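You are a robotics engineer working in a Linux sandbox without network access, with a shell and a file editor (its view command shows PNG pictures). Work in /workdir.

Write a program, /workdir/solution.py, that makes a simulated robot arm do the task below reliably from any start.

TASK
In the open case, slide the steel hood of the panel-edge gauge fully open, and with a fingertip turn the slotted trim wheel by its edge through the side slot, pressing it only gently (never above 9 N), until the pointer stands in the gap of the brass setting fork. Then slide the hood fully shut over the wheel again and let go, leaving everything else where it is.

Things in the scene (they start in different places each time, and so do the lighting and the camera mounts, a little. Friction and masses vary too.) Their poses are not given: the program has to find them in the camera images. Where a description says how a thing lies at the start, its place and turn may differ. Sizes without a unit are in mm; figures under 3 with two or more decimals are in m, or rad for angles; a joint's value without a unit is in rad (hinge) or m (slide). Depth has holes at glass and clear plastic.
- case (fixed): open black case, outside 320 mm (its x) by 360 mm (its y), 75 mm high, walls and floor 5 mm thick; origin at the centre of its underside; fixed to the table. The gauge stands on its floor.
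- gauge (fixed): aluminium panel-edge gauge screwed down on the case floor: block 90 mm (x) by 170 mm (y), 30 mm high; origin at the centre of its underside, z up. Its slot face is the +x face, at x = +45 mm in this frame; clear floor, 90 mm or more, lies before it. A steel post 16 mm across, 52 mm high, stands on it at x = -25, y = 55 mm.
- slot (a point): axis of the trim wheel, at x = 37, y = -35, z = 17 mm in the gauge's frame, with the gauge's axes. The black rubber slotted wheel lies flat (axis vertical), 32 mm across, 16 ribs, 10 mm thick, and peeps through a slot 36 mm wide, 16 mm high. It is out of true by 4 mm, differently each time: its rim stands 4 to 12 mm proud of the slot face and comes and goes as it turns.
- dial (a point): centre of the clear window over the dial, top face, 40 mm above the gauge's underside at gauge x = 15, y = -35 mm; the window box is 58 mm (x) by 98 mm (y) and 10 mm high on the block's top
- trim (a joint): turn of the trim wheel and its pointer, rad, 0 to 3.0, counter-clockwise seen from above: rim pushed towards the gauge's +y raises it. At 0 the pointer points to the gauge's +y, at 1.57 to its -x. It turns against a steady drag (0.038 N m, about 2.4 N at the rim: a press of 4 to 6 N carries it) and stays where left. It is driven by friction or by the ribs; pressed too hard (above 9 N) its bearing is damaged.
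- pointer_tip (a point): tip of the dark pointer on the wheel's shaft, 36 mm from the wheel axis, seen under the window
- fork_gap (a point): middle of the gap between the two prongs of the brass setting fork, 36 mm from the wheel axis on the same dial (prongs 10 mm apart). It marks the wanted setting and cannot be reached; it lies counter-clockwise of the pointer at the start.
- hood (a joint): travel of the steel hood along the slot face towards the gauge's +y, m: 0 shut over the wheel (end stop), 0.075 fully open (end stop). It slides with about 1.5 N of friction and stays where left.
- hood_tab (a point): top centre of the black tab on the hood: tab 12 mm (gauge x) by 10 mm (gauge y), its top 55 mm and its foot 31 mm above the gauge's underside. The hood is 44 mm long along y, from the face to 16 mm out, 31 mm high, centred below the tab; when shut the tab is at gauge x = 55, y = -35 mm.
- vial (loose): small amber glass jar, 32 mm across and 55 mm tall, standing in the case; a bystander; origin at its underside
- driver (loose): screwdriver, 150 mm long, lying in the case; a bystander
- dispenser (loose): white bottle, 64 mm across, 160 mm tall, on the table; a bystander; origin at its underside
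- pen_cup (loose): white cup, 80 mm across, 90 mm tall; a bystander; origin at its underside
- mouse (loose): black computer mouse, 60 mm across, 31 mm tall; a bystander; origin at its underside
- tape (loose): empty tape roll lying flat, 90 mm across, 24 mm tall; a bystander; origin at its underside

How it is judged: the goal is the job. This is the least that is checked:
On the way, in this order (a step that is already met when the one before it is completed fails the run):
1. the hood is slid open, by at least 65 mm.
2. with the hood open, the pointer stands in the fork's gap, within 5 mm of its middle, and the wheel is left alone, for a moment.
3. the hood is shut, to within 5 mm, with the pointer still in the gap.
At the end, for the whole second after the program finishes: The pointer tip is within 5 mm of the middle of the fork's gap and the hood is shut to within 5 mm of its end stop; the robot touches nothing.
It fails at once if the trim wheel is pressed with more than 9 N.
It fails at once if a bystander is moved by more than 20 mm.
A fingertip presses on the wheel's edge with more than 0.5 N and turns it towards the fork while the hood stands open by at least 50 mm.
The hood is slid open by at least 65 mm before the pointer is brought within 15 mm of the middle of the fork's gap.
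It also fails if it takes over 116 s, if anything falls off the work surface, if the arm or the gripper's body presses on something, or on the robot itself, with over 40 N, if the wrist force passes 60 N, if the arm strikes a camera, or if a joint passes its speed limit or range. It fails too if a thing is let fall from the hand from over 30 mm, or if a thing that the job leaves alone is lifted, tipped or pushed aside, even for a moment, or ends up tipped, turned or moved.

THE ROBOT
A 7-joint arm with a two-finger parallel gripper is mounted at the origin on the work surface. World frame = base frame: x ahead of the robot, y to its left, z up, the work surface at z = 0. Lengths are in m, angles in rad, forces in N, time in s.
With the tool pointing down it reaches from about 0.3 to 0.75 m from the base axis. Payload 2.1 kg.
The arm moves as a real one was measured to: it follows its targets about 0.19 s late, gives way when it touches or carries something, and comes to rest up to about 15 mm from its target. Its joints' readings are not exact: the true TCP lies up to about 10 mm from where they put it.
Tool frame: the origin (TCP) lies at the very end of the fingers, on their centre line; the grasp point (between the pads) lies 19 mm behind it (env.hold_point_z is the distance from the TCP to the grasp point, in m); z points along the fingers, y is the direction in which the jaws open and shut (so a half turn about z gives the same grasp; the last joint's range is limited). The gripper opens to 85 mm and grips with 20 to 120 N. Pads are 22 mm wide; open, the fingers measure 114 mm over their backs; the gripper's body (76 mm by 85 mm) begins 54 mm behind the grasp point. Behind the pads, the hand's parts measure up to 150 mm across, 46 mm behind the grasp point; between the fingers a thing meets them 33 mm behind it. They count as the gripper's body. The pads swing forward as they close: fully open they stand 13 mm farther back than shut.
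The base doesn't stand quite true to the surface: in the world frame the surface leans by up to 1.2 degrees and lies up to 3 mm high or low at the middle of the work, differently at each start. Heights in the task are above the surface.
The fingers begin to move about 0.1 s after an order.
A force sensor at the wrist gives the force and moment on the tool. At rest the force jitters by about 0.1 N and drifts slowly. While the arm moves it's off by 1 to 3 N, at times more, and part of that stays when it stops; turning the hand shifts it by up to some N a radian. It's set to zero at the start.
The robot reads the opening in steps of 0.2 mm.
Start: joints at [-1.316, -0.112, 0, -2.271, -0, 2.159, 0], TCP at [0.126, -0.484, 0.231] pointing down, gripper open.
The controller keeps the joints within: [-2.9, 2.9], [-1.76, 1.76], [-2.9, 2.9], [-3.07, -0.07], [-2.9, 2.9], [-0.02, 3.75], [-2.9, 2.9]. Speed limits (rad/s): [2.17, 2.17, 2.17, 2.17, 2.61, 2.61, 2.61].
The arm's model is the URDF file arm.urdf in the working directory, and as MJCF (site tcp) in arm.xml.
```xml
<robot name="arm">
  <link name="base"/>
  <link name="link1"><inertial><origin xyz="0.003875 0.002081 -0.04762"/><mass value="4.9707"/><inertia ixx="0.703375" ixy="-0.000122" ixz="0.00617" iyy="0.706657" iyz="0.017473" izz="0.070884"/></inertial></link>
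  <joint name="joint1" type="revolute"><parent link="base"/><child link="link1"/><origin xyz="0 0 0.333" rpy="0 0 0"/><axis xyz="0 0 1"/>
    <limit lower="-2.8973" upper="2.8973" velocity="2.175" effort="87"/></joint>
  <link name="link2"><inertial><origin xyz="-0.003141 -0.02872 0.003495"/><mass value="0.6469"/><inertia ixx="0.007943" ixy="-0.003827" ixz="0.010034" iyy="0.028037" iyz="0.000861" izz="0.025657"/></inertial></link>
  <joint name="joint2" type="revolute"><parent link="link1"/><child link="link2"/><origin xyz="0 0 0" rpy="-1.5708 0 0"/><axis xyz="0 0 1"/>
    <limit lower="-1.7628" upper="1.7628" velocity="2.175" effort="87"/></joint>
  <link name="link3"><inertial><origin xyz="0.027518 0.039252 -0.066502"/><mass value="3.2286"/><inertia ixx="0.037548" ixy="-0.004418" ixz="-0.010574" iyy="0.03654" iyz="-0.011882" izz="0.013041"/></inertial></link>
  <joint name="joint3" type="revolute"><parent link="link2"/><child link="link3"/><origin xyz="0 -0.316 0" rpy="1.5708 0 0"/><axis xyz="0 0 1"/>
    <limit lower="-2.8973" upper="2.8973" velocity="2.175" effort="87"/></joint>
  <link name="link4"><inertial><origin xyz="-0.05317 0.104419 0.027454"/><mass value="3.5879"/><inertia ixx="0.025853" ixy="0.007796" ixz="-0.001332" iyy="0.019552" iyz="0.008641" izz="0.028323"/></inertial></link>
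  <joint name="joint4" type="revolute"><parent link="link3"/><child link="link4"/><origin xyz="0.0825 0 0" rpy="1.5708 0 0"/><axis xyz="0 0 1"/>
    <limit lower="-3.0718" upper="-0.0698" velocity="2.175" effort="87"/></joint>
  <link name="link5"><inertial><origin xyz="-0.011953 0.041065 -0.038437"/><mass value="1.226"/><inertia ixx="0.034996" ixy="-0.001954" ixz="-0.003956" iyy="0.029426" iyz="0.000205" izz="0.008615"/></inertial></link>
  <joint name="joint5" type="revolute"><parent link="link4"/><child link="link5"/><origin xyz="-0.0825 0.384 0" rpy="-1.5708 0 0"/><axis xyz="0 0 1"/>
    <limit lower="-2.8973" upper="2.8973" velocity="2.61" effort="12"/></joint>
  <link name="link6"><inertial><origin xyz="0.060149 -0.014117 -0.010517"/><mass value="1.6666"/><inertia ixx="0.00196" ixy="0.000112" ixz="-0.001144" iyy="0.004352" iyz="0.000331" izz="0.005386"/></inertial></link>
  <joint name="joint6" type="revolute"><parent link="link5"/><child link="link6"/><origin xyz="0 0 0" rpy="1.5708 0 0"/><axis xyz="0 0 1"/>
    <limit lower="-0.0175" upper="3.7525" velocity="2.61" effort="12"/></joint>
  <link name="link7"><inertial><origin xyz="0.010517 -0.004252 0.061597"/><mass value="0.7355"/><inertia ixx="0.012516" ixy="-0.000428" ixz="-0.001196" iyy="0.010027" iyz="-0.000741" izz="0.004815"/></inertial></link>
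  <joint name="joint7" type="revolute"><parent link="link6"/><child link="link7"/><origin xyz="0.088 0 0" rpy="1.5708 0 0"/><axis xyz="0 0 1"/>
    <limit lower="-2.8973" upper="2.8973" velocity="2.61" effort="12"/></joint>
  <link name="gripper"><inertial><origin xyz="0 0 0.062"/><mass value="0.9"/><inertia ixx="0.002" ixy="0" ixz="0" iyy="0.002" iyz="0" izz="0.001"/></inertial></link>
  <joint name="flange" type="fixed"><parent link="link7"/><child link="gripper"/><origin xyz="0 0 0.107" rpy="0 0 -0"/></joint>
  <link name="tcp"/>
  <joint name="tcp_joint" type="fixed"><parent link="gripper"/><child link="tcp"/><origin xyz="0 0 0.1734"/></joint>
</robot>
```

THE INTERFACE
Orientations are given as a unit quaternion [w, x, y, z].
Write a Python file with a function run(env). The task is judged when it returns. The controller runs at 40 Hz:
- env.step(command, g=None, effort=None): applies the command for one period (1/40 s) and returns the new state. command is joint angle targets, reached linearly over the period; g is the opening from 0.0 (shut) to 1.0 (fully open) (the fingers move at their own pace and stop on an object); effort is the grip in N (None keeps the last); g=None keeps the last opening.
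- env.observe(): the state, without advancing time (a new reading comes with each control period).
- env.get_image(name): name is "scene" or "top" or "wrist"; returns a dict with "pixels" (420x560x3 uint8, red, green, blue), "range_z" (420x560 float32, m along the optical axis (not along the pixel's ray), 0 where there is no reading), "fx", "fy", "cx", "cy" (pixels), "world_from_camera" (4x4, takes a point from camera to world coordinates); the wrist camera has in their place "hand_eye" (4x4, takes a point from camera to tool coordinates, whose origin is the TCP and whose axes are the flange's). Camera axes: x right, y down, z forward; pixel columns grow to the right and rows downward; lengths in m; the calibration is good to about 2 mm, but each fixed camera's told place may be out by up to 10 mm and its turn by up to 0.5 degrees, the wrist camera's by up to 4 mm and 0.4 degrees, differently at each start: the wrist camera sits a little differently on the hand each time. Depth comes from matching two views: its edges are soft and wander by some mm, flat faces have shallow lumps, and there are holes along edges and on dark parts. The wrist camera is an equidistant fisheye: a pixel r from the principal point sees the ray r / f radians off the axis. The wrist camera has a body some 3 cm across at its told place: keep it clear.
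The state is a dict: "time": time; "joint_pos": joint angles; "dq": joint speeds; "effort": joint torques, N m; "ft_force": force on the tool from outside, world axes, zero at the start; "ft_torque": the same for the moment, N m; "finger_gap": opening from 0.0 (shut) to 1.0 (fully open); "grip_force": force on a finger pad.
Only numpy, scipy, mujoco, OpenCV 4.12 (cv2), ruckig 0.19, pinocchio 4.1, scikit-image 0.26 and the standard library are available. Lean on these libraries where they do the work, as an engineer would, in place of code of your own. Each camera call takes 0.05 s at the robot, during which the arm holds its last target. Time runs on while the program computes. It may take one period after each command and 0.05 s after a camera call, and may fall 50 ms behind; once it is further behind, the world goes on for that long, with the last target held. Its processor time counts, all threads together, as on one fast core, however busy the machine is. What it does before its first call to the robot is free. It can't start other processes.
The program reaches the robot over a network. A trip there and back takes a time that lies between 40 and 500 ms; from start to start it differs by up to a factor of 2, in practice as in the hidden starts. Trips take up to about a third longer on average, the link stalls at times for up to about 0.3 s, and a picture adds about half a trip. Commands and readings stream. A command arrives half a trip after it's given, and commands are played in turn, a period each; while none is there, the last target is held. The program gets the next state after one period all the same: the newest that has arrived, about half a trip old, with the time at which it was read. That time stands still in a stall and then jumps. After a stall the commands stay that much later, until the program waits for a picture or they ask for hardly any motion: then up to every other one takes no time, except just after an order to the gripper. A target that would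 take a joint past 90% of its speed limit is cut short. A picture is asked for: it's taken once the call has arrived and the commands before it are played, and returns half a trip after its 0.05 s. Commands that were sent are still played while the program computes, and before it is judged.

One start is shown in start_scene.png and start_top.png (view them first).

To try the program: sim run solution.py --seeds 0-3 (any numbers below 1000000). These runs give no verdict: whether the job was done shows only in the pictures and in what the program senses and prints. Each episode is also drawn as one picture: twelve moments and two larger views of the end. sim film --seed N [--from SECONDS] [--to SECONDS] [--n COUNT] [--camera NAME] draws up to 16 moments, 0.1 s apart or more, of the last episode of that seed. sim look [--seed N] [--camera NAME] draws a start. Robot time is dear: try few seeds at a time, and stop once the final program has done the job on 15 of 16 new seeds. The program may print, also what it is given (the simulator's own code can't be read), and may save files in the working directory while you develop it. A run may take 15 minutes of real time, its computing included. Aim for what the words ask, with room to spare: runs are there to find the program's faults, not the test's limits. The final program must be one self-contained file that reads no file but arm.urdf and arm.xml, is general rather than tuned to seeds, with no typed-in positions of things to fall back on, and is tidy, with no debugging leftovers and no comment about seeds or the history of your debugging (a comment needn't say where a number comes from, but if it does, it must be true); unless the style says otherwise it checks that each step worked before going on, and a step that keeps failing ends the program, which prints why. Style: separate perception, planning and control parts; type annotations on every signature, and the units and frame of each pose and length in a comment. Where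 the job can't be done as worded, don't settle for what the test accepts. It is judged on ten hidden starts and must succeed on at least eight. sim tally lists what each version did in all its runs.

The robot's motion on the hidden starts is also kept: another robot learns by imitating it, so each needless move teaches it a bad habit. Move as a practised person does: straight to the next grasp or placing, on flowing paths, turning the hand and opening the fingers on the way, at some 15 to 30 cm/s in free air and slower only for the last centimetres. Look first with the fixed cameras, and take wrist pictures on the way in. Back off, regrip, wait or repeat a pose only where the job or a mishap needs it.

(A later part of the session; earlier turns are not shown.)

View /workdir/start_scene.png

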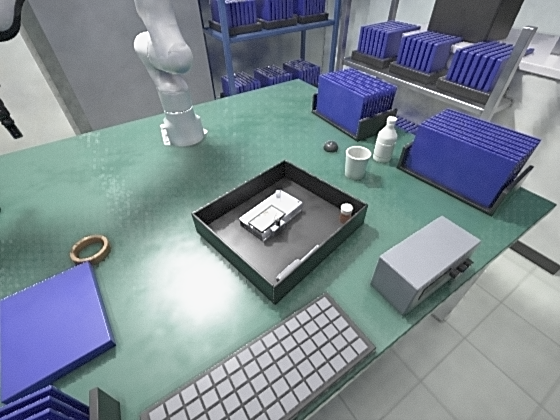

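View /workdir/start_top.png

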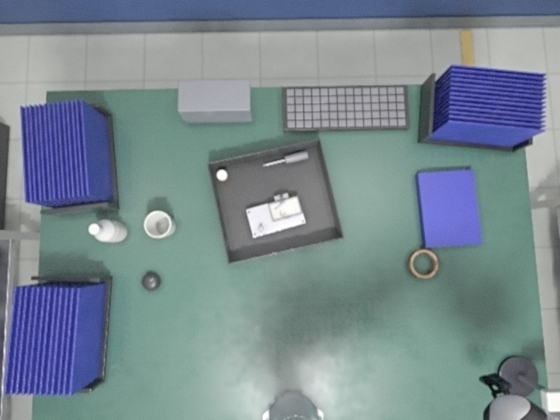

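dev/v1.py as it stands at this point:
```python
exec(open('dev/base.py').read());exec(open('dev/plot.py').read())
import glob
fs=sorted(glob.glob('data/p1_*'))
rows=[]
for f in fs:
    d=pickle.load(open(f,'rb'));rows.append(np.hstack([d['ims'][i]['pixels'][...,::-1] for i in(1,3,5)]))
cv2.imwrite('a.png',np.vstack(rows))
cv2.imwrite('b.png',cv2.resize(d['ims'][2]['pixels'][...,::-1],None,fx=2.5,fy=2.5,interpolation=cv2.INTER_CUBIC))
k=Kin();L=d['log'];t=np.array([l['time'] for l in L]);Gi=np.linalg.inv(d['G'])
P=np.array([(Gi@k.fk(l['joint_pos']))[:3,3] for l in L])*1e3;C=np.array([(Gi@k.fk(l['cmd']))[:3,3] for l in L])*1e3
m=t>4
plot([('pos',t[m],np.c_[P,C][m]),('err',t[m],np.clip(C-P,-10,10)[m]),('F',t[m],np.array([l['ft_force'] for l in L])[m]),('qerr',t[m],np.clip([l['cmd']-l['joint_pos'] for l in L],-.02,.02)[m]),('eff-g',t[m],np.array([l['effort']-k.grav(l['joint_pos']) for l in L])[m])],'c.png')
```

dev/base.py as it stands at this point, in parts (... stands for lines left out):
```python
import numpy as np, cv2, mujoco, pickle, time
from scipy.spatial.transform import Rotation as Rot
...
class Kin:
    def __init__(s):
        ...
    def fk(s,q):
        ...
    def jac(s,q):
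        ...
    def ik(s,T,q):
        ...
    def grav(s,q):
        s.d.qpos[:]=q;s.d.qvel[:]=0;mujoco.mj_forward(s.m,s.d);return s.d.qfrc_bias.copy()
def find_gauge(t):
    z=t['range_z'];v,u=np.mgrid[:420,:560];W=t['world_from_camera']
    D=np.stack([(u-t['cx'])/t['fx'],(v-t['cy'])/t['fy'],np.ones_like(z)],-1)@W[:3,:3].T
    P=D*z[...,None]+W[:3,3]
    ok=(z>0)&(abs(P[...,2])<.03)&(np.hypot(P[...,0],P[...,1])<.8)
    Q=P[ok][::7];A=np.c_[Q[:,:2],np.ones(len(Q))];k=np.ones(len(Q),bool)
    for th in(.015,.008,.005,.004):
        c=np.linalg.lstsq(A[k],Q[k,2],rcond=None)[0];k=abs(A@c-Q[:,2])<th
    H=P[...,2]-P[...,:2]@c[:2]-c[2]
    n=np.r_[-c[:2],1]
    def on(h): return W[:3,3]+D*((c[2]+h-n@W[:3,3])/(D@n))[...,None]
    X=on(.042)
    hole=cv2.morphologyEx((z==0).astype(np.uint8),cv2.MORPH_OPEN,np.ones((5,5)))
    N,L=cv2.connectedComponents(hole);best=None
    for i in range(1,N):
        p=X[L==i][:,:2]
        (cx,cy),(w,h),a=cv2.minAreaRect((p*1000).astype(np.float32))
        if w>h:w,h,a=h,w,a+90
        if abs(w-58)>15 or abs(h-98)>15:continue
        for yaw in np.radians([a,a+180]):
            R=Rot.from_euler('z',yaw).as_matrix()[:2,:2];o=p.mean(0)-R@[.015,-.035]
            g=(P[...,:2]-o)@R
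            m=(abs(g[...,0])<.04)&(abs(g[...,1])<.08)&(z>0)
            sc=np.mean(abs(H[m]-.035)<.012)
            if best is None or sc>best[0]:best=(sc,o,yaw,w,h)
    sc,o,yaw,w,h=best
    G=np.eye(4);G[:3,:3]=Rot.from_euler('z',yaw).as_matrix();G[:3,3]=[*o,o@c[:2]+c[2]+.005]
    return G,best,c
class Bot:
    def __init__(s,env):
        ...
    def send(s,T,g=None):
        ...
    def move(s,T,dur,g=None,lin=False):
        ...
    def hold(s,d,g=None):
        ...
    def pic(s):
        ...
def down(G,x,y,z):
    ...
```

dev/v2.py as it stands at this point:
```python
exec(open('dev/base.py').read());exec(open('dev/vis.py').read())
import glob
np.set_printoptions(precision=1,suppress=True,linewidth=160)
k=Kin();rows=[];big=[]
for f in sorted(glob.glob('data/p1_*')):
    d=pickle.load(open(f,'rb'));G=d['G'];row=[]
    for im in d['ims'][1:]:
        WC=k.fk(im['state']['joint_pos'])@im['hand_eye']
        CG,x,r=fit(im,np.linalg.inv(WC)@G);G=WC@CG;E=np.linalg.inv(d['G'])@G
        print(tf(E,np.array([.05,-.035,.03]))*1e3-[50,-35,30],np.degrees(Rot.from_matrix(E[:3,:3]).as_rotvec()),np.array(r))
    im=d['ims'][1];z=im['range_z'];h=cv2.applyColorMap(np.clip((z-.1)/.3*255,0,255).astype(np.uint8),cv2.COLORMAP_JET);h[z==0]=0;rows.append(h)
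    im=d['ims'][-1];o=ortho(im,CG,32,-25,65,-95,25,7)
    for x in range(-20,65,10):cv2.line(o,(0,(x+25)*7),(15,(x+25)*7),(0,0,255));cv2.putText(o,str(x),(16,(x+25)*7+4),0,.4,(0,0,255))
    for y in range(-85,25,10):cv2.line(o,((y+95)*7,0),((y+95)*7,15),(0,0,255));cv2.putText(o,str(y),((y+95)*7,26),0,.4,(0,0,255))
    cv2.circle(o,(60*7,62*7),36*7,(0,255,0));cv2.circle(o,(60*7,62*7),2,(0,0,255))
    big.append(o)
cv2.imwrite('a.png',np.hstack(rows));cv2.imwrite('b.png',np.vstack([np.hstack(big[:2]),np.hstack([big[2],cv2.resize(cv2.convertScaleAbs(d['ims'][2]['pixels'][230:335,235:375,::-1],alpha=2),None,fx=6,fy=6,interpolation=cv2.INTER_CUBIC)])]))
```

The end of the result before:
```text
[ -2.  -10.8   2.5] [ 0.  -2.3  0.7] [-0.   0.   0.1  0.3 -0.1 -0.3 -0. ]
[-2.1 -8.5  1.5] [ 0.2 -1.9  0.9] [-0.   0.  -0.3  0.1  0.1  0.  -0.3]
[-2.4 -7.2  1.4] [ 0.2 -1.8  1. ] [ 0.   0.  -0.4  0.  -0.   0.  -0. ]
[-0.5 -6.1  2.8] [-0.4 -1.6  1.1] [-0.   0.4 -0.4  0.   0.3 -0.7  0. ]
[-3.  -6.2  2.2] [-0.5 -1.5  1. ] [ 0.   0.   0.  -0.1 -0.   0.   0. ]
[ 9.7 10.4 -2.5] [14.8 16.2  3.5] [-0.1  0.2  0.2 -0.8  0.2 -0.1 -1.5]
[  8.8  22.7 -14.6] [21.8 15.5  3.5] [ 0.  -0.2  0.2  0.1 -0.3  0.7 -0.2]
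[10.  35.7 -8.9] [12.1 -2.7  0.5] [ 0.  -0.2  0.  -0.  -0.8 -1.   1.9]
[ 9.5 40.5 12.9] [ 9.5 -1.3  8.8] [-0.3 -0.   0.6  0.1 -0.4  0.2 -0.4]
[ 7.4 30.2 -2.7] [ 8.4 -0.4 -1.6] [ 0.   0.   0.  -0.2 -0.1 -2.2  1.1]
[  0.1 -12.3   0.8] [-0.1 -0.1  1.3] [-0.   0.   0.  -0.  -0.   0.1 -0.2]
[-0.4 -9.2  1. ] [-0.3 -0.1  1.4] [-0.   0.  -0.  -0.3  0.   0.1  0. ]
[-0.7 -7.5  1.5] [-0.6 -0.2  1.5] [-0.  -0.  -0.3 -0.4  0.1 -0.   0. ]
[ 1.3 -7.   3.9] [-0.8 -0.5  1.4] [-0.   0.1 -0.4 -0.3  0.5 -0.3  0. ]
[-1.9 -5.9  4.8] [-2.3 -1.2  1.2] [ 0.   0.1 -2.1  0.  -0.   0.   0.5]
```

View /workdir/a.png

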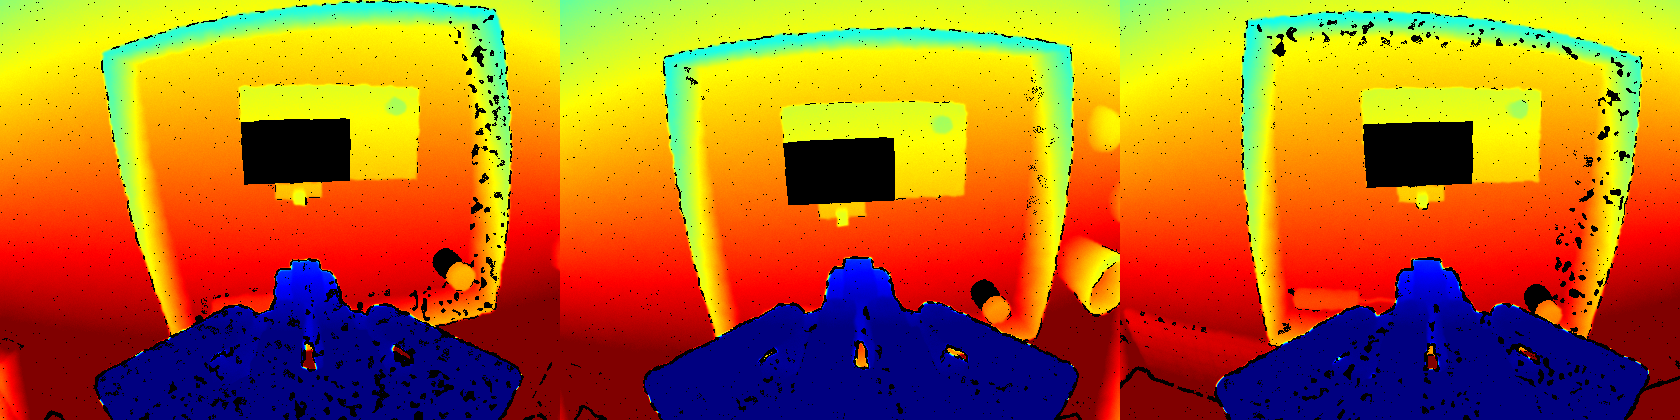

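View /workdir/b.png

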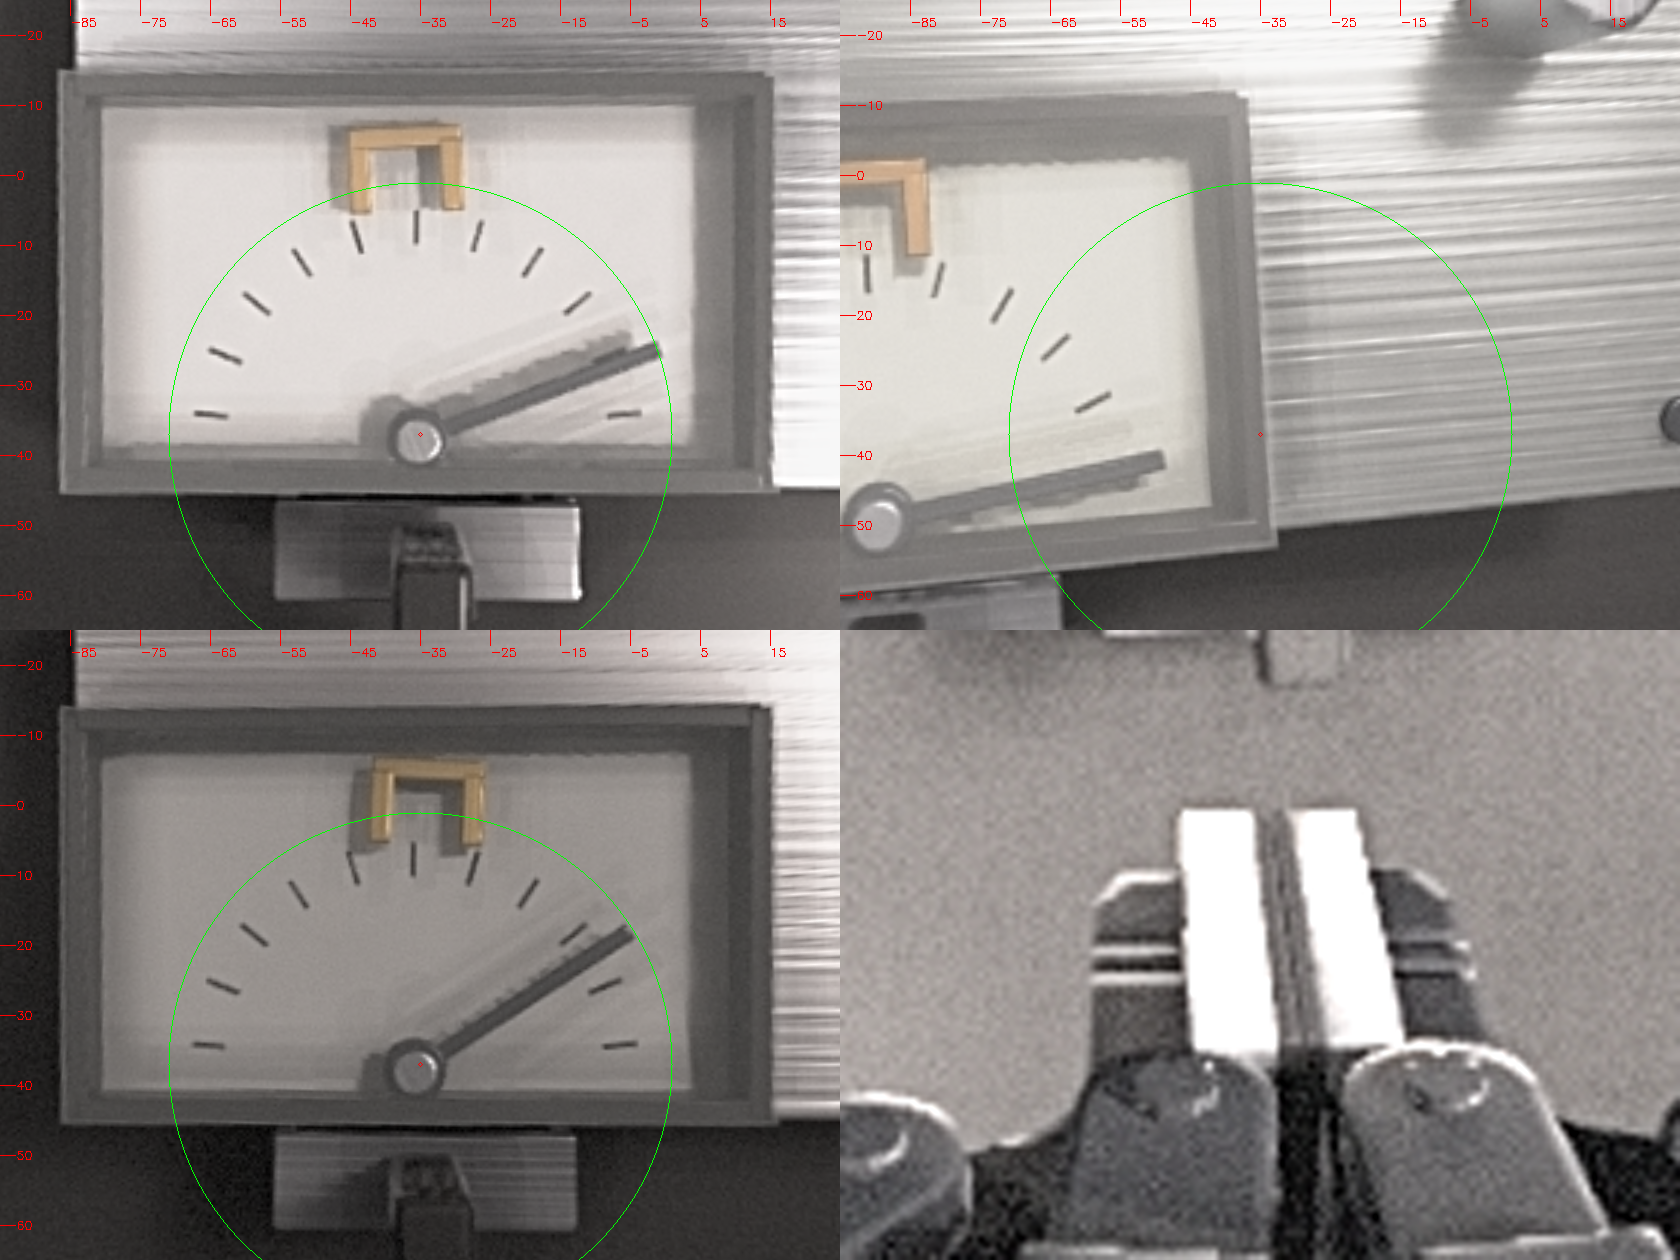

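```bash
cd /workdir; cat > dev/perc.py <<'E'
from __future__ import annotations

from dataclasses import dataclass
from typing import Any, Callable

import cv2
import mujoco
import numpy as np
from scipy.optimize import least_squares
from scipy.spatial.transform import Rotation

Array = np.ndarray

# Gauge geometry: m, in the gauge frame (origin under the block, slot face towards +x, z up).
CASE_FLOOR = 0.005
BLOCK_HALF = np.array([0.045, 0.085])
BLOCK_TOP = 0.030
WINDOW_CENTRE = np.array([0.015, -0.035])
WINDOW_HALF = np.array([0.029, 0.049])
WINDOW_TOP = 0.040
WHEEL_AXIS = np.array([0.037, -0.035])
WHEEL_RADIUS = 0.016
WHEEL_RUNOUT = 0.004
POINTER_LENGTH = 0.036
POINTER_HEIGHT = 0.033
TAB_SHUT = np.array([0.055, -0.035])
TAB_HALF_WIDTH = 0.005
HOOD_LENGTH = 0.044
HOOD_TRAVEL = 0.075

# The shut fingertips: m, half sizes along the tool's x and y.
TIP_HALF_X = 0.011
TIP_HALF_Y = 0.007


class StepFailed(Exception):
    """A step of the job did not work; the message says why."""


def pose(rotation: Array, position: Array) -> Array:
    """4x4 transform from a rotation matrix and a position (m)."""
    out = np.eye(4)
    out[:3, :3], out[:3, 3] = rotation, position
    return out


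def apply(transform: Array, points: Array) -> Array:
    """Points (..., 3; m) taken through a 4x4 transform."""
    return points @ transform[:3, :3].T + transform[:3, 3]


def turn(rotvec: Any) -> Array:
    """Rotation matrix from a rotation vector (rad)."""
    return Rotation.from_rotvec(rotvec).as_matrix()


# ------------------------------------------------------------------ perception


class Picture:
    """One colour and depth picture with its lens model. Points are in m, camera frame."""

    def __init__(self, image: dict[str, Any]) -> None:
        self.colour: Array = image["pixels"]
        self.depth: Array = image["range_z"]
        self.focal = np.array([image["fx"], image["fy"]])
        self.centre = np.array([image["cx"], image["cy"]])
        self.fisheye = "hand_eye" in image
        # Camera pose in the tool frame (wrist camera) or the world frame (fixed camera).
        self.mount: Array = image["hand_eye" if self.fisheye else "world_from_camera"]

    def rays(self, pixels: Array) -> Array:
        """Rays, scaled to z = 1, through pixels (..., 2; column, row)."""
        xy = (pixels - self.centre) / self.focal
        if self.fisheye:
            angle = np.maximum(np.linalg.norm(xy, axis=-1, keepdims=True), 1e-9)
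            xy = xy * np.tan(angle) / angle
        return np.concatenate([xy, np.ones_like(xy[..., :1])], axis=-1)

    def cloud(self, stride: int) -> Array:
        """The points of every stride-th row and column that have a depth reading."""
        rows, cols = np.nonzero(self.depth[::stride, ::stride])
        rows, cols = rows * stride, cols * stride
        return self.rays(np.column_stack([cols, rows])) * self.depth[rows, cols, None]

    def sample(self, layer: Array, points: Array, method: int = cv2.INTER_LINEAR) -> Array:
        """Values of an image layer where the wrist camera sees a grid of points (h, w, 3)."""
        radius = np.maximum(np.linalg.norm(points[..., :2], axis=-1, keepdims=True), 1e-9)
        angle = np.arctan2(radius, points[..., 2:])
        pixels = self.centre + self.focal * points[..., :2] * angle / radius
        return cv2.remap(layer, pixels.astype(np.float32), None, method)

    def hole_outlines(self, min_area: float) -> list[Array]:
        """Rays along the outline of each depth hole larger than min_area (pixels)."""
        holes = cv2.morphologyEx((self.depth == 0).astype(np.uint8), cv2.MORPH_OPEN, np.ones((5, 5)))
        outlines, _ = cv2.findContours(holes, cv2.RETR_EXTERNAL, cv2.CHAIN_APPROX_NONE)
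        return [self.rays(o[:, 0]) for o in outlines if cv2.contourArea(o) > min_area]


def hit_level(frame_from_camera: Array, rays: Array, height: float) -> Array:
    """Where camera rays meet the plane z = height (m) of a frame: x, y in m in that frame."""
    origin, directions = frame_from_camera[:3, 3], rays @ frame_from_camera[:3, :3].T
    return origin[:2] + directions[:, :2] * (height - origin[2]) / directions[:, 2:]


def outside_box(xy: Array, centre: Any, half: Array) -> Array:
    """How far (m) points lie outside an axis-aligned rectangle; negative inside it."""
    return (np.abs(xy - centre) - half).max(axis=-1)


def fit_level(points: Array, bands: tuple[float, ...]) -> Array:
    """Pose, in the frame of the points (m), of the nearly level plane most of them lie on."""
    if len(points) < 100:
        raise StepFailed("too few depth readings to fit a surface")
    design = np.column_stack([points[:, :2], np.ones(len(points))])
    plane = np.array([0.0, 0.0, np.median(points[:, 2])])
    for band in bands:
        near = np.abs(design @ plane - points[:, 2]) < band
        plane = np.linalg.lstsq(design[near], points[near, 2], rcond=None)[0]
    return pose(turn([plane[1], -plane[0], 0.0]), [0.0, 0.0, plane[2]])


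def match_window(picture: Picture, floor_from_camera: Array, cloud: Array) -> Array:
    """Gauge pose in a frame whose z = 0 is the case floor.

    The clear window leaves a rectangular hole in the depth; the block around it tells which
    way round the gauge stands.
    """
    points = apply(floor_from_camera, cloud)
    best_score, best = 0.7, None
    for outline in picture.hole_outlines(min_area=200.0):
        xy = hit_level(floor_from_camera, outline, WINDOW_TOP)
        centre, size, degrees = cv2.minAreaRect(xy.astype(np.float32))
        if np.abs(np.sort(size) - 2 * WINDOW_HALF).max() > 0.018:
            continue
        yaw = np.radians(degrees + (90.0 if size[0] > size[1] else 0.0))
        for rotation in (turn([0.0, 0.0, yaw]), turn([0.0, 0.0, yaw + np.pi])):
            origin = centre - rotation[:2, :2] @ WINDOW_CENTRE
            on_block = outside_box((points[:, :2] - origin) @ rotation[:2, :2], 0.0, BLOCK_HALF) < -0.005
            score = np.sum(np.abs(points[on_block, 2] - BLOCK_TOP) < 0.012) / (on_block.sum() + 10)
            if score > best_score:
                best_score, best = score, pose(rotation, [*origin, 0.0])
    if best is None:
        raise StepFailed("the gauge's window is not in the picture")
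    return best


def find_gauge(picture: Picture) -> Array:
    """Rough gauge pose in the world frame, from the top camera."""
    cloud = picture.cloud(2)
    points = apply(picture.mount, cloud)
    near_table = (np.abs(points[:, 2]) < 0.04) & (np.linalg.norm(points[:, :2], axis=1) < 0.8)
    table = fit_level(points[near_table], (0.02, 0.01, 0.006, 0.004))
    floor = table @ pose(np.eye(3), [0.0, 0.0, CASE_FLOOR])
    return floor @ match_window(picture, np.linalg.inv(floor) @ picture.mount, cloud)


def refine_gauge(picture: Picture, guess: Array) -> Array:
    """Camera pose in the gauge frame, from a wrist picture and a guess at that pose."""
    cloud = picture.cloud(4)
    camera = np.linalg.inv(match_window(picture, guess, cloud)) @ guess

    points = apply(camera, cloud)
    from_block = outside_box(points[:, :2], 0.0, BLOCK_HALF)
    on_top = (from_block < -0.005) & (outside_box(points[:, :2], WINDOW_CENTRE, WINDOW_HALF) > 0.005)
    on_floor = (from_block > 0.02) & (from_block < 0.07) & (np.abs(points[:, 2]) < 0.015)
    points[on_top, 2] -= BLOCK_TOP
    camera = np.linalg.inv(fit_level(points[on_top | on_floor], (0.012, 0.005, 0.003))) @ camera

    outline = min(picture.hole_outlines(min_area=2000.0), key=lambda rays: np.linalg.norm(
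        hit_level(camera, rays, WINDOW_TOP).mean(axis=0) - WINDOW_CENTRE))
    levels = np.stack([hit_level(camera, outline[::3], z) for z in (BLOCK_TOP, WINDOW_TOP)])

    def misfit(shift: Array) -> Array:
        """Distance (m) of the outline from the window box's silhouette; shift is x, y, yaw, swell."""
        moved = levels @ turn([0.0, 0.0, shift[2]])[:2, :2].T + shift[:2]
        return outside_box(moved, WINDOW_CENTRE, WINDOW_HALF).min(axis=0) - shift[3]

    fit = least_squares(misfit, np.zeros(4), loss="soft_l1", f_scale=0.0003, x_scale="jac", ftol=1e-3)
    if np.median(np.abs(fit.fun)) > 0.001:
        raise StepFailed("the window's outline does not fit the gauge")
    global DBG; DBG=(fit.x[3]*1e3,np.median(np.abs(fit.fun))*1e3)
    return pose(turn([0.0, 0.0, fit.x[2]]), [*fit.x[:2], 0.0]) @ camera
E
cat > dev/v3.py <<'E'
exec(open('dev/perc.py').read())
pose_=pose
exec(open('dev/base.py').read().replace('find_gauge','fg0'));exec(open('dev/vis.py').read())
import glob
np.set_printoptions(precision=1,suppress=True,linewidth=160)
k=Kin();rows=[];big=[]
for f in sorted(glob.glob('data/p1_*')):
    d=pickle.load(open(f,'rb'));G=G0=find_gauge(Picture(d['top']));row=[]
    for im in d['ims'][1:]:
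        WC=k.fk(im['state']['joint_pos'])@im['hand_eye'];t=time.process_time()
        GC=refine_gauge(Picture(im),np.linalg.inv(G)@WC);t=time.process_time()-t
        CG=np.linalg.inv(GC);G=WC@CG;E=np.linalg.inv(G0)@G
        C2,x,r=fit(im,CG,sched=(2,2))
        print(tf(E,np.array([.05,-.035,.03]))*1e3-[50,-35,30],np.degrees(Rot.from_matrix(E[:3,:3]).as_rotvec()),np.array(DBG),'edge',x[:3]*1e3,np.degrees(x[3:]),round(t,3))
    pc=Picture(d['ims'][1]);P=apply(pc.mount,pc.cloud(1))*1e3;P=P[(P[:,2]<20)&(P[:,2]>-60)&(abs(P[:,1])<30)]
    a=np.full((560,560,3),255,np.uint8)
    for g in range(-60,30,10):
        cv2.line(a,(0,(g+60)*7),(560,(g+60)*7),(200,200,200) if g else(0,0,255));cv2.line(a,(0,0),(0,0),0)
    for g in range(-30,50,10):cv2.line(a,((g+30)*7,0),((g+30)*7,560),(200,200,200) if g else(0,0,255))
    b=a.copy()
    for p in P:
        cv2.circle(a,(int((p[1]+30)*7),int((p[2]+60)*7)),1,0)
        if abs(p[1])<6:cv2.circle(b,(int((p[0]+30)*7),int((p[2]+60)*7)),1,0)
    rows.append(np.vstack([a,b]))
cv2.imwrite('a.png',np.hstack(rows))
E
python dev/v3.py
```

View /workdir/a.png

```text
[ -2.  -10.8   2. ] [-1.2 -0.4  0.8] [-0.9  0.2] edge [ 0.7  0.4 -0.2] [ 0.3 -1.3 -0.1] 0.014
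[-2.1 -8.6  1.8] [-1.  -0.4  0.9] [-0.8  0.2] edge [ 0.2  0.3 -0.7] [ 0.3 -0.3  0.1] 0.011
[-2.4 -7.2  1.8] [-0.9 -0.4  1. ] [-0.7  0.1] edge [ 0.1  0.2 -0.6] [ 0.3 -0.4  0.1] 0.011
[-0.5 -6.7  2.7] [-0.8 -0.5  0.9] [-0.8  0.1] edge [ 0.   0.3 -0.5] [-0.3 -0.2  0.2] 0.012
[-2.7 -6.5  1.7] [-0.8 -0.4  1.1] [-0.6  0.1] edge [-0.   0.1 -0.2] [-0.3 -0.4 -0.1] 0.012
Traceback (most recent call last):
  File "/workdir/dev/v3.py", line 11, in <module>
    GC=refine_gauge(Picture(im),np.linalg.inv(G)@WC);t=time.process_time()-t
  File "<string>", line 161, in refine_gauge
  File "<string>", line 144, in match_window
StepFailed: the gauge's window is not in the picture
```

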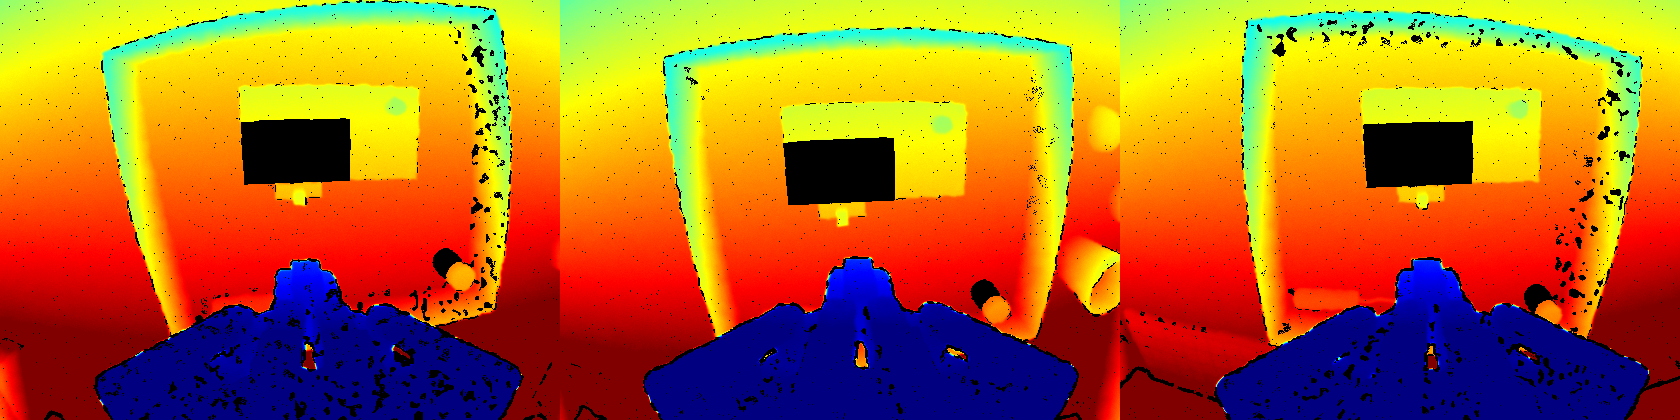

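```bash
cd /workdir; python - <<'E'
s=open('dev/perc.py').read()
s=s.replace("""    camera = np.linalg.inv(match_window(picture, guess, cloud)) @ guess
""","""    points = apply(guess, cloud)
    from_block = outside_box(points[:, :2], 0.0, BLOCK_HALF)
    around = (from_block > 0.02) & (from_block < 0.09) & (np.abs(points[:, 2]) < 0.035)
    camera = np.linalg.inv(fit_level(points[around], (0.012, 0.005))) @ guess
    camera = np.linalg.inv(match_window(picture, camera, cloud)) @ camera
""")
open('dev/perc.py','w').write(s)
E
python dev/v3.py
```

View /workdir/a.png

```text
[ -2.  -10.8   2. ] [-1.2 -0.4  0.8] [-0.9  0.2] edge [ 0.8  0.3 -0. ] [ 0.2 -1.5 -0.1] 0.011
[-2.1 -8.6  1.8] [-1.  -0.4  0.9] [-0.8  0.2] edge [ 0.2  0.3 -0.8] [ 0.4 -0.4  0.1] 0.011
[-2.4 -7.2  1.8] [-0.9 -0.4  1. ] [-0.7  0.1] edge [ 0.1  0.2 -0.6] [ 0.3 -0.4  0.1] 0.01
[-0.5 -6.7  2.7] [-0.8 -0.5  0.9] [-0.8  0.1] edge [-0.   0.3 -0.5] [-0.2 -0.1  0.2] 0.011
[-2.7 -6.5  1.7] [-0.8 -0.4  1.1] [-0.6  0.1] edge [-0.1  0.2 -0.2] [-0.4 -0.3 -0.1] 0.011
Traceback (most recent call last):
  File "/workdir/dev/v3.py", line 11, in <module>
    GC=refine_gauge(Picture(im),np.linalg.inv(G)@WC);t=time.process_time()-t
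  File "<string>", line 165, in refine_gauge
  File "<string>", line 144, in match_window
StepFailed: the gauge's window is not in the picture
```

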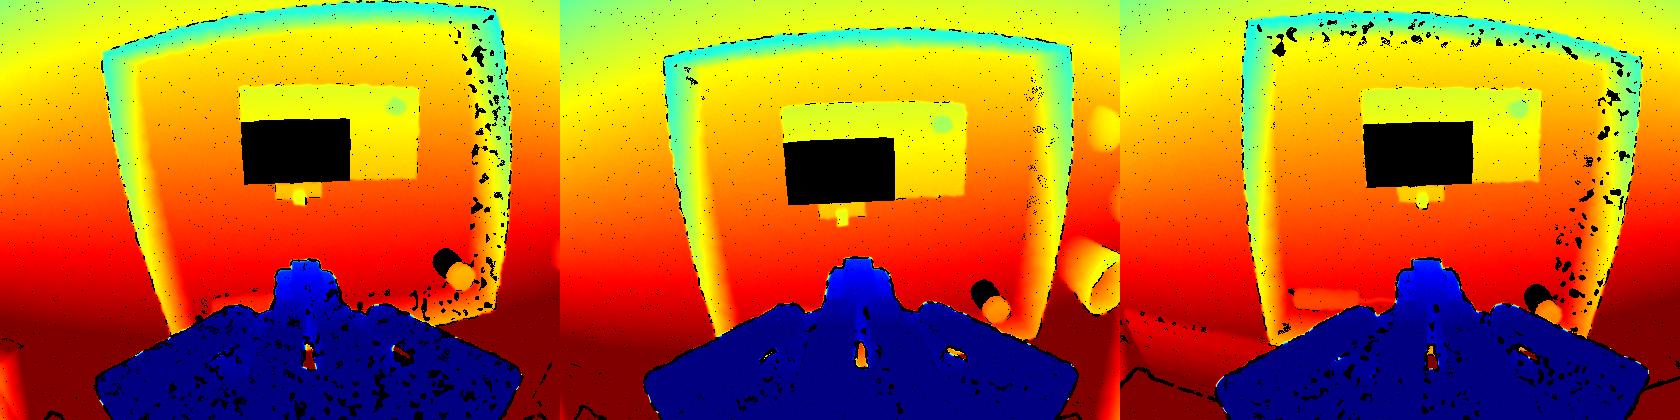

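```bash
cd /workdir; sed -e "s/^        if np.abs(np.sort(size)/        print('sz',centre,size,degrees)\n&/" -e "s/^            if score > best_score/            print('sc',score,on_block.sum(),np.percentile(points[on_block,2],[10,50,90])*1e3)\n&/" dev/perc.py > dev/perc_d.py; sed 's/perc.py/perc_d.py/' dev/v3.py > dev/v3d.py; python dev/v3d.py 2>&1 | tail -22
```

```text
sz (0.01675395481288433, -0.03430327773094177) (0.09760713577270508, 0.05722690746188164) 89.72591400146484
sc 0.06286186931348221 1199 [ -0.2 135.3 166.9]
sc 0.9592621060722522 1291 [29.2 30.1 31.2]
[-0.5 -6.7  2.7] [-0.8 -0.5  0.9] [-0.8  0.1] edge [-0.   0.3 -0.5] [-0.2 -0.1  0.2] 0.012
sz (0.12579327821731567, 0.11463738232851028) (0.0519186370074749, 0.029080821201205254) 48.08441162109375
sz (0.012717284262180328, -0.03499404713511467) (0.057461973279714584, 0.09745413810014725) 0.34953272342681885
sc 0.9558232931726908 1733 [29.3 30.2 31.3]
sc 0.1529105125977411 1141 [-0.7  0.2 31.5]
[-2.7 -6.5  1.7] [-0.8 -0.4  1.1] [-0.6  0.1] edge [-0.1  0.2 -0.2] [-0.4 -0.3 -0.1] 0.013
sz (0.5236937999725342, 0.12147192656993866) (0.05686546489596367, 0.09779535979032516) 3.79426908493042
sc 0.9408866995073891 193 [26.1 29.4 33.4]
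sc 0.0797872340425532 178 [-3.9 -0.4 14.7]
sz (0.16398650407791138, 0.09071262180805206) (0.03546455502510071, 0.02877780795097351) 38.683475494384766
sz (0.02969014085829258, -0.06261222064495087) (0.05744176730513573, 0.09709693491458893) 1.228569746017456
sc 0.20994263862332696 2605 [ 30.8 251.3 273.2]
sc 0.015282131661442006 2542 [  1.  251.4 272.3]
Traceback (most recent call last):
  File "/workdir/dev/v3d.py", line 11, in <module>
    GC=refine_gauge(Picture(im),np.linalg.inv(G)@WC);t=time.process_time()-t
  File "<string>", line 167, in refine_gauge
  File "<string>", line 146, in match_window
StepFailed: the gauge's window is not in the picture
```

```bash
cd /workdir; python - <<'E'
s=open('dev/perc.py').read()
s=s.replace("""    points = apply(floor_from_camera, cloud)
""","""    points = apply(floor_from_camera, cloud)
    points = points[points[:, 2] < 0.05]
""")
s=s.replace("""    points[on_top, 2] -= BLOCK_TOP
""","""    on_top &= np.abs(points[:, 2] - BLOCK_TOP) < 0.012
    points[on_top, 2] -= BLOCK_TOP
""")
open('dev/perc.py','w').write(s)
E
python dev/v3.py
```

View /workdir/a.png

```text
[ -2.  -10.8   2. ] [-1.2 -0.4  0.8] [-0.9  0.2] edge [ 0.8  0.3 -0. ] [ 0.2 -1.5 -0.1] 0.012
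[-2.1 -8.6  1.8] [-1.  -0.4  0.9] [-0.8  0.2] edge [ 0.2  0.3 -0.8] [ 0.4 -0.4  0.1] 0.011
[-2.4 -7.2  1.8] [-0.9 -0.4  1. ] [-0.7  0.1] edge [ 0.1  0.2 -0.6] [ 0.3 -0.4  0.1] 0.011
[-0.5 -6.7  2.7] [-0.8 -0.5  0.9] [-0.8  0.1] edge [-0.   0.3 -0.5] [-0.2 -0.1  0.2] 0.012
[-2.7 -6.5  1.7] [-0.8 -0.4  1.1] [-0.6  0.1] edge [-0.1  0.2 -0.2] [-0.4 -0.3 -0.1] 0.012
[ 14.  -25.7  10.9] [-1.8 -1.   1.2] [-1.1  0.2] edge [-0.3  0.2 -1.5] [ 0.5 -0.2  0.2] 0.044
[ 13.3 -23.2  10.5] [-1.6 -1.   1.3] [-1.1  0.2] edge [-0.4  0.1 -1. ] [0.1 0.  0.2] 0.034
[ 12.7 -21.7  10.4] [-1.5 -1.   1.4] [-1.1  0.2] edge [-0.3  0.1 -1.2] [ 0.4 -0.2  0.2] 0.039
[ 15.  -21.   11.7] [-1.4 -1.1  1.4] [-1.3  0.2] edge [-0.4 -0.1 -1.1] [0.1 0.1 0.2] 0.012
[ 11.9 -21.3  10. ] [-1.5 -1.   1.5] [-0.7  0.1] edge [ 0.1 -0.  -1.1] [ 0.3 -0.3  0.1] 0.012
[ -0.2 -12.6   7.1] [-1.9 -0.8  1.2] [-1.3  0.3] edge [ 0.3  0.3 -3.8] [0.5 0.1 0.1] 0.034
[-0.6 -9.8  6.3] [-1.8 -0.8  1.3] [-1.2  0.1] edge [-0.   0.5 -3.4] [0.5 0.6 0.1] 0.034
[-1.  -8.2  5.9] [-1.8 -0.8  1.5] [-1.2  0.2] edge [ 0.1  0.6 -2.9] [0.4 0.5 0. ] 0.045
[ 1.1 -7.   7.8] [-1.7 -0.9  1.4] [-1.3  0.2] edge [ 0.3 -0.4 -2.9] [-0.1  0.1  0.1] 0.012
[-1.1 -7.2  5.5] [-1.8 -0.9  1.4] [-1.1  0.1] edge [-0.4  0.4 -1.1] [-1.3 -0.2 -0.2] 0.012
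```

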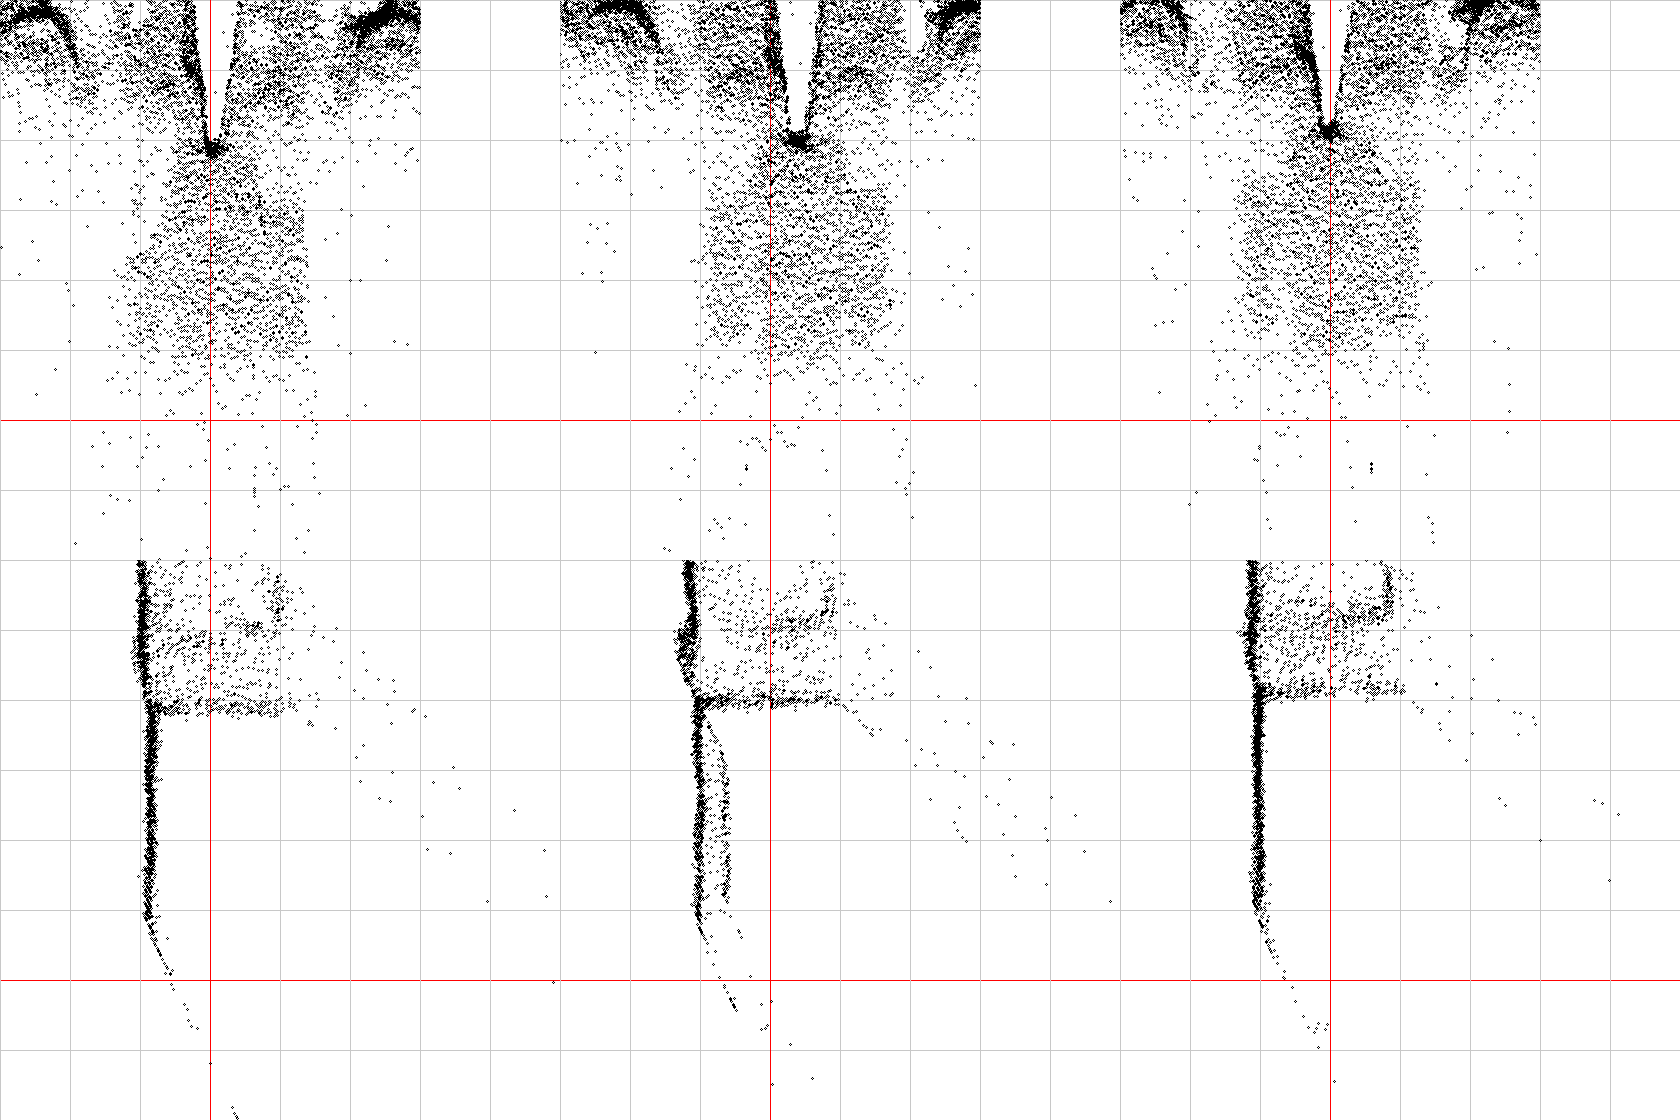

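```bash
cd /workdir; cat > dev/id2.py <<'E'
exec(open('dev/base.py').read());exec(open('dev/plot.py').read())
import glob
np.set_printoptions(precision=2,suppress=True,linewidth=160)
k=Kin();AA=[];YY=[];TT=[];X=[]
x0=np.r_[45,50,45,25,30,33,15,250,250,250,7,7,7,7,9,3,6,2,5,2,22,1.]
for si,f in enumerate(sorted(glob.glob('data/p1_*'))):
    d=pickle.load(open(f,'rb'));L=d['log']
    t=np.array([l['time'] for l in L]);q=np.array([l['joint_pos'] for l in L]);dq=np.array([l['dq'] for l in L]);c=np.array([l['cmd'] for l in L])
    tau=np.array([l['effort']-k.grav(l['joint_pos']) for l in L]);J=np.array([k.jac(x) for x in q])
    X.append((t,q,dq,c,tau,J))
def row(e,v,J):
    Jp,Jr=J[:3],J[3:]
    return np.c_[np.diag(e),Jp.T*(Jp@e),Jr.T*(Jr@e),-np.diag(v),-Jp.T@Jp@v,-Jr.T@Jr@v]
x=x0;B=np.zeros((3,7))
for it in range(6):
    A=[];Y=[];T=[]
    for si,(t,q,dq,c,tau,J) in enumerate(X):
        N=np.arange(len(t))
        for a in range(25,len(t)-12,12):
            I=N[a:a+12]
            if np.abs(np.diff(t[a-1:a+12])).max()>.06:continue
            best=None
            for n in np.arange(4,20,.34):
                s=a-n+(t[I]-t[a])/DT;C=np.array([np.interp(s,N,c[:,j]) for j in range(7)]).T
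                R=np.vstack([row(C[m]-q[i],dq[i],J[i]) for m,i in enumerate(I)]);r=np.abs(R@x+np.tile(B[si],12)-tau[I].ravel()).mean()
                if best is None or r<best[0]:best=(r,R)
            b=np.zeros((84,21));b[:,si*7:si*7+7]=np.tile(np.eye(7),(12,1));A.append(np.c_[best[1],b]);Y.append(tau[I].ravel());T.append(t[I]+si*27)
    A=np.vstack(A);y=np.concatenate(Y);w=np.ones(len(y))
    for _ in range(5):
        z=np.linalg.lstsq(A*w[:,None],y*w,rcond=None)[0];r=A@z-y;w=1/np.sqrt(1+(r/.1)**2)
    x=z[:22];B=z[22:].reshape(3,7);print(np.abs(r).mean(),x)
print(B)
plot([('res%d'%j,np.concatenate(T),np.clip(r.reshape(-1,7)[:,j],-.6,.6)) for j in range(7)],'c.png',H=150)
for si,(t,q,dq,c,tau,J) in enumerate(X):
    acc=np.abs(np.gradient(dq,axis=0)).max(1)<.006
    print([[np.round(np.median((tau-B[si])[acc&(s*dq[:,j]>.004),j]),2).item() for s in(1,-1)] for j in range(7)])
E
python dev/id2.py 2>/dev/null
```

View /workdir/c.png

```text
0.09475891389113512 [ 49.53  48.97  40.49  25.42  33.36  34.37  14.27 222.12 229.81 271.44  12.37   0.19   9.65   6.34   9.34   2.63   5.77   4.53   4.99   1.83  21.11   1.28]
0.07742521709653083 [ 49.8   47.26  39.79  25.19  32.92  35.17  13.7  232.29 240.53 294.48  13.39  -0.46  10.08   6.26   9.     2.33   5.75   4.17   5.     1.79  22.37   1.34]
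0.07523052760103567 [ 49.99  46.39  39.73  25.22  32.74  35.47  13.49 238.02 246.52 309.37  13.9   -0.67  10.34   6.28   8.84   2.5    5.78   4.17   4.95   1.75  22.96   1.37]
0.07426263783641619 [ 50.2   45.83  39.75  25.11  32.36  35.96  13.52 242.51 252.06 319.23  13.92  -1.1   10.33   6.34   8.7    2.72   5.82   4.12   4.94   1.75  23.26   1.38]
0.07368986858407386 [ 50.41  45.19  39.74  25.12  32.22  36.24  13.5  246.19 255.97 328.6   14.2   -1.42  10.38   6.38   8.57   2.81   5.84   4.1    4.9    1.75  23.62   1.38]
0.07341044398216792 [ 50.38  44.81  39.76  25.15  32.15  36.32  13.45 248.7  257.71 335.32  14.29  -1.44  10.44   6.38   8.51   2.88   5.85   4.11   4.88   1.74  23.84   1.39]
[[-0.26 -0.05 -0.16 -0.18 -0.05 -0.01 -0.  ]
 [ 0.1   0.23  0.13  0.16 -0.07  0.03  0.01]
 [-0.56 -0.03 -0.39 -0.01 -0.06 -0.03  0.05]]
[[0.72, -0.71], [0.06, -2.15], [0.38, -0.87], [1.27, -0.36], [nan, nan], [0.59, nan], [0.41, -0.39]]
[[0.78, -0.63], [0.04, -2.21], [0.5, -0.88], [1.26, -0.39], [nan, -0.83], [0.62, nan], [0.38, -0.41]]
[[1.03, -0.4], [0.01, -2.53], [0.76, -0.7], [1.33, -0.35], [1.01, -0.85], [0.62, -0.61], [0.34, -0.44]]
```

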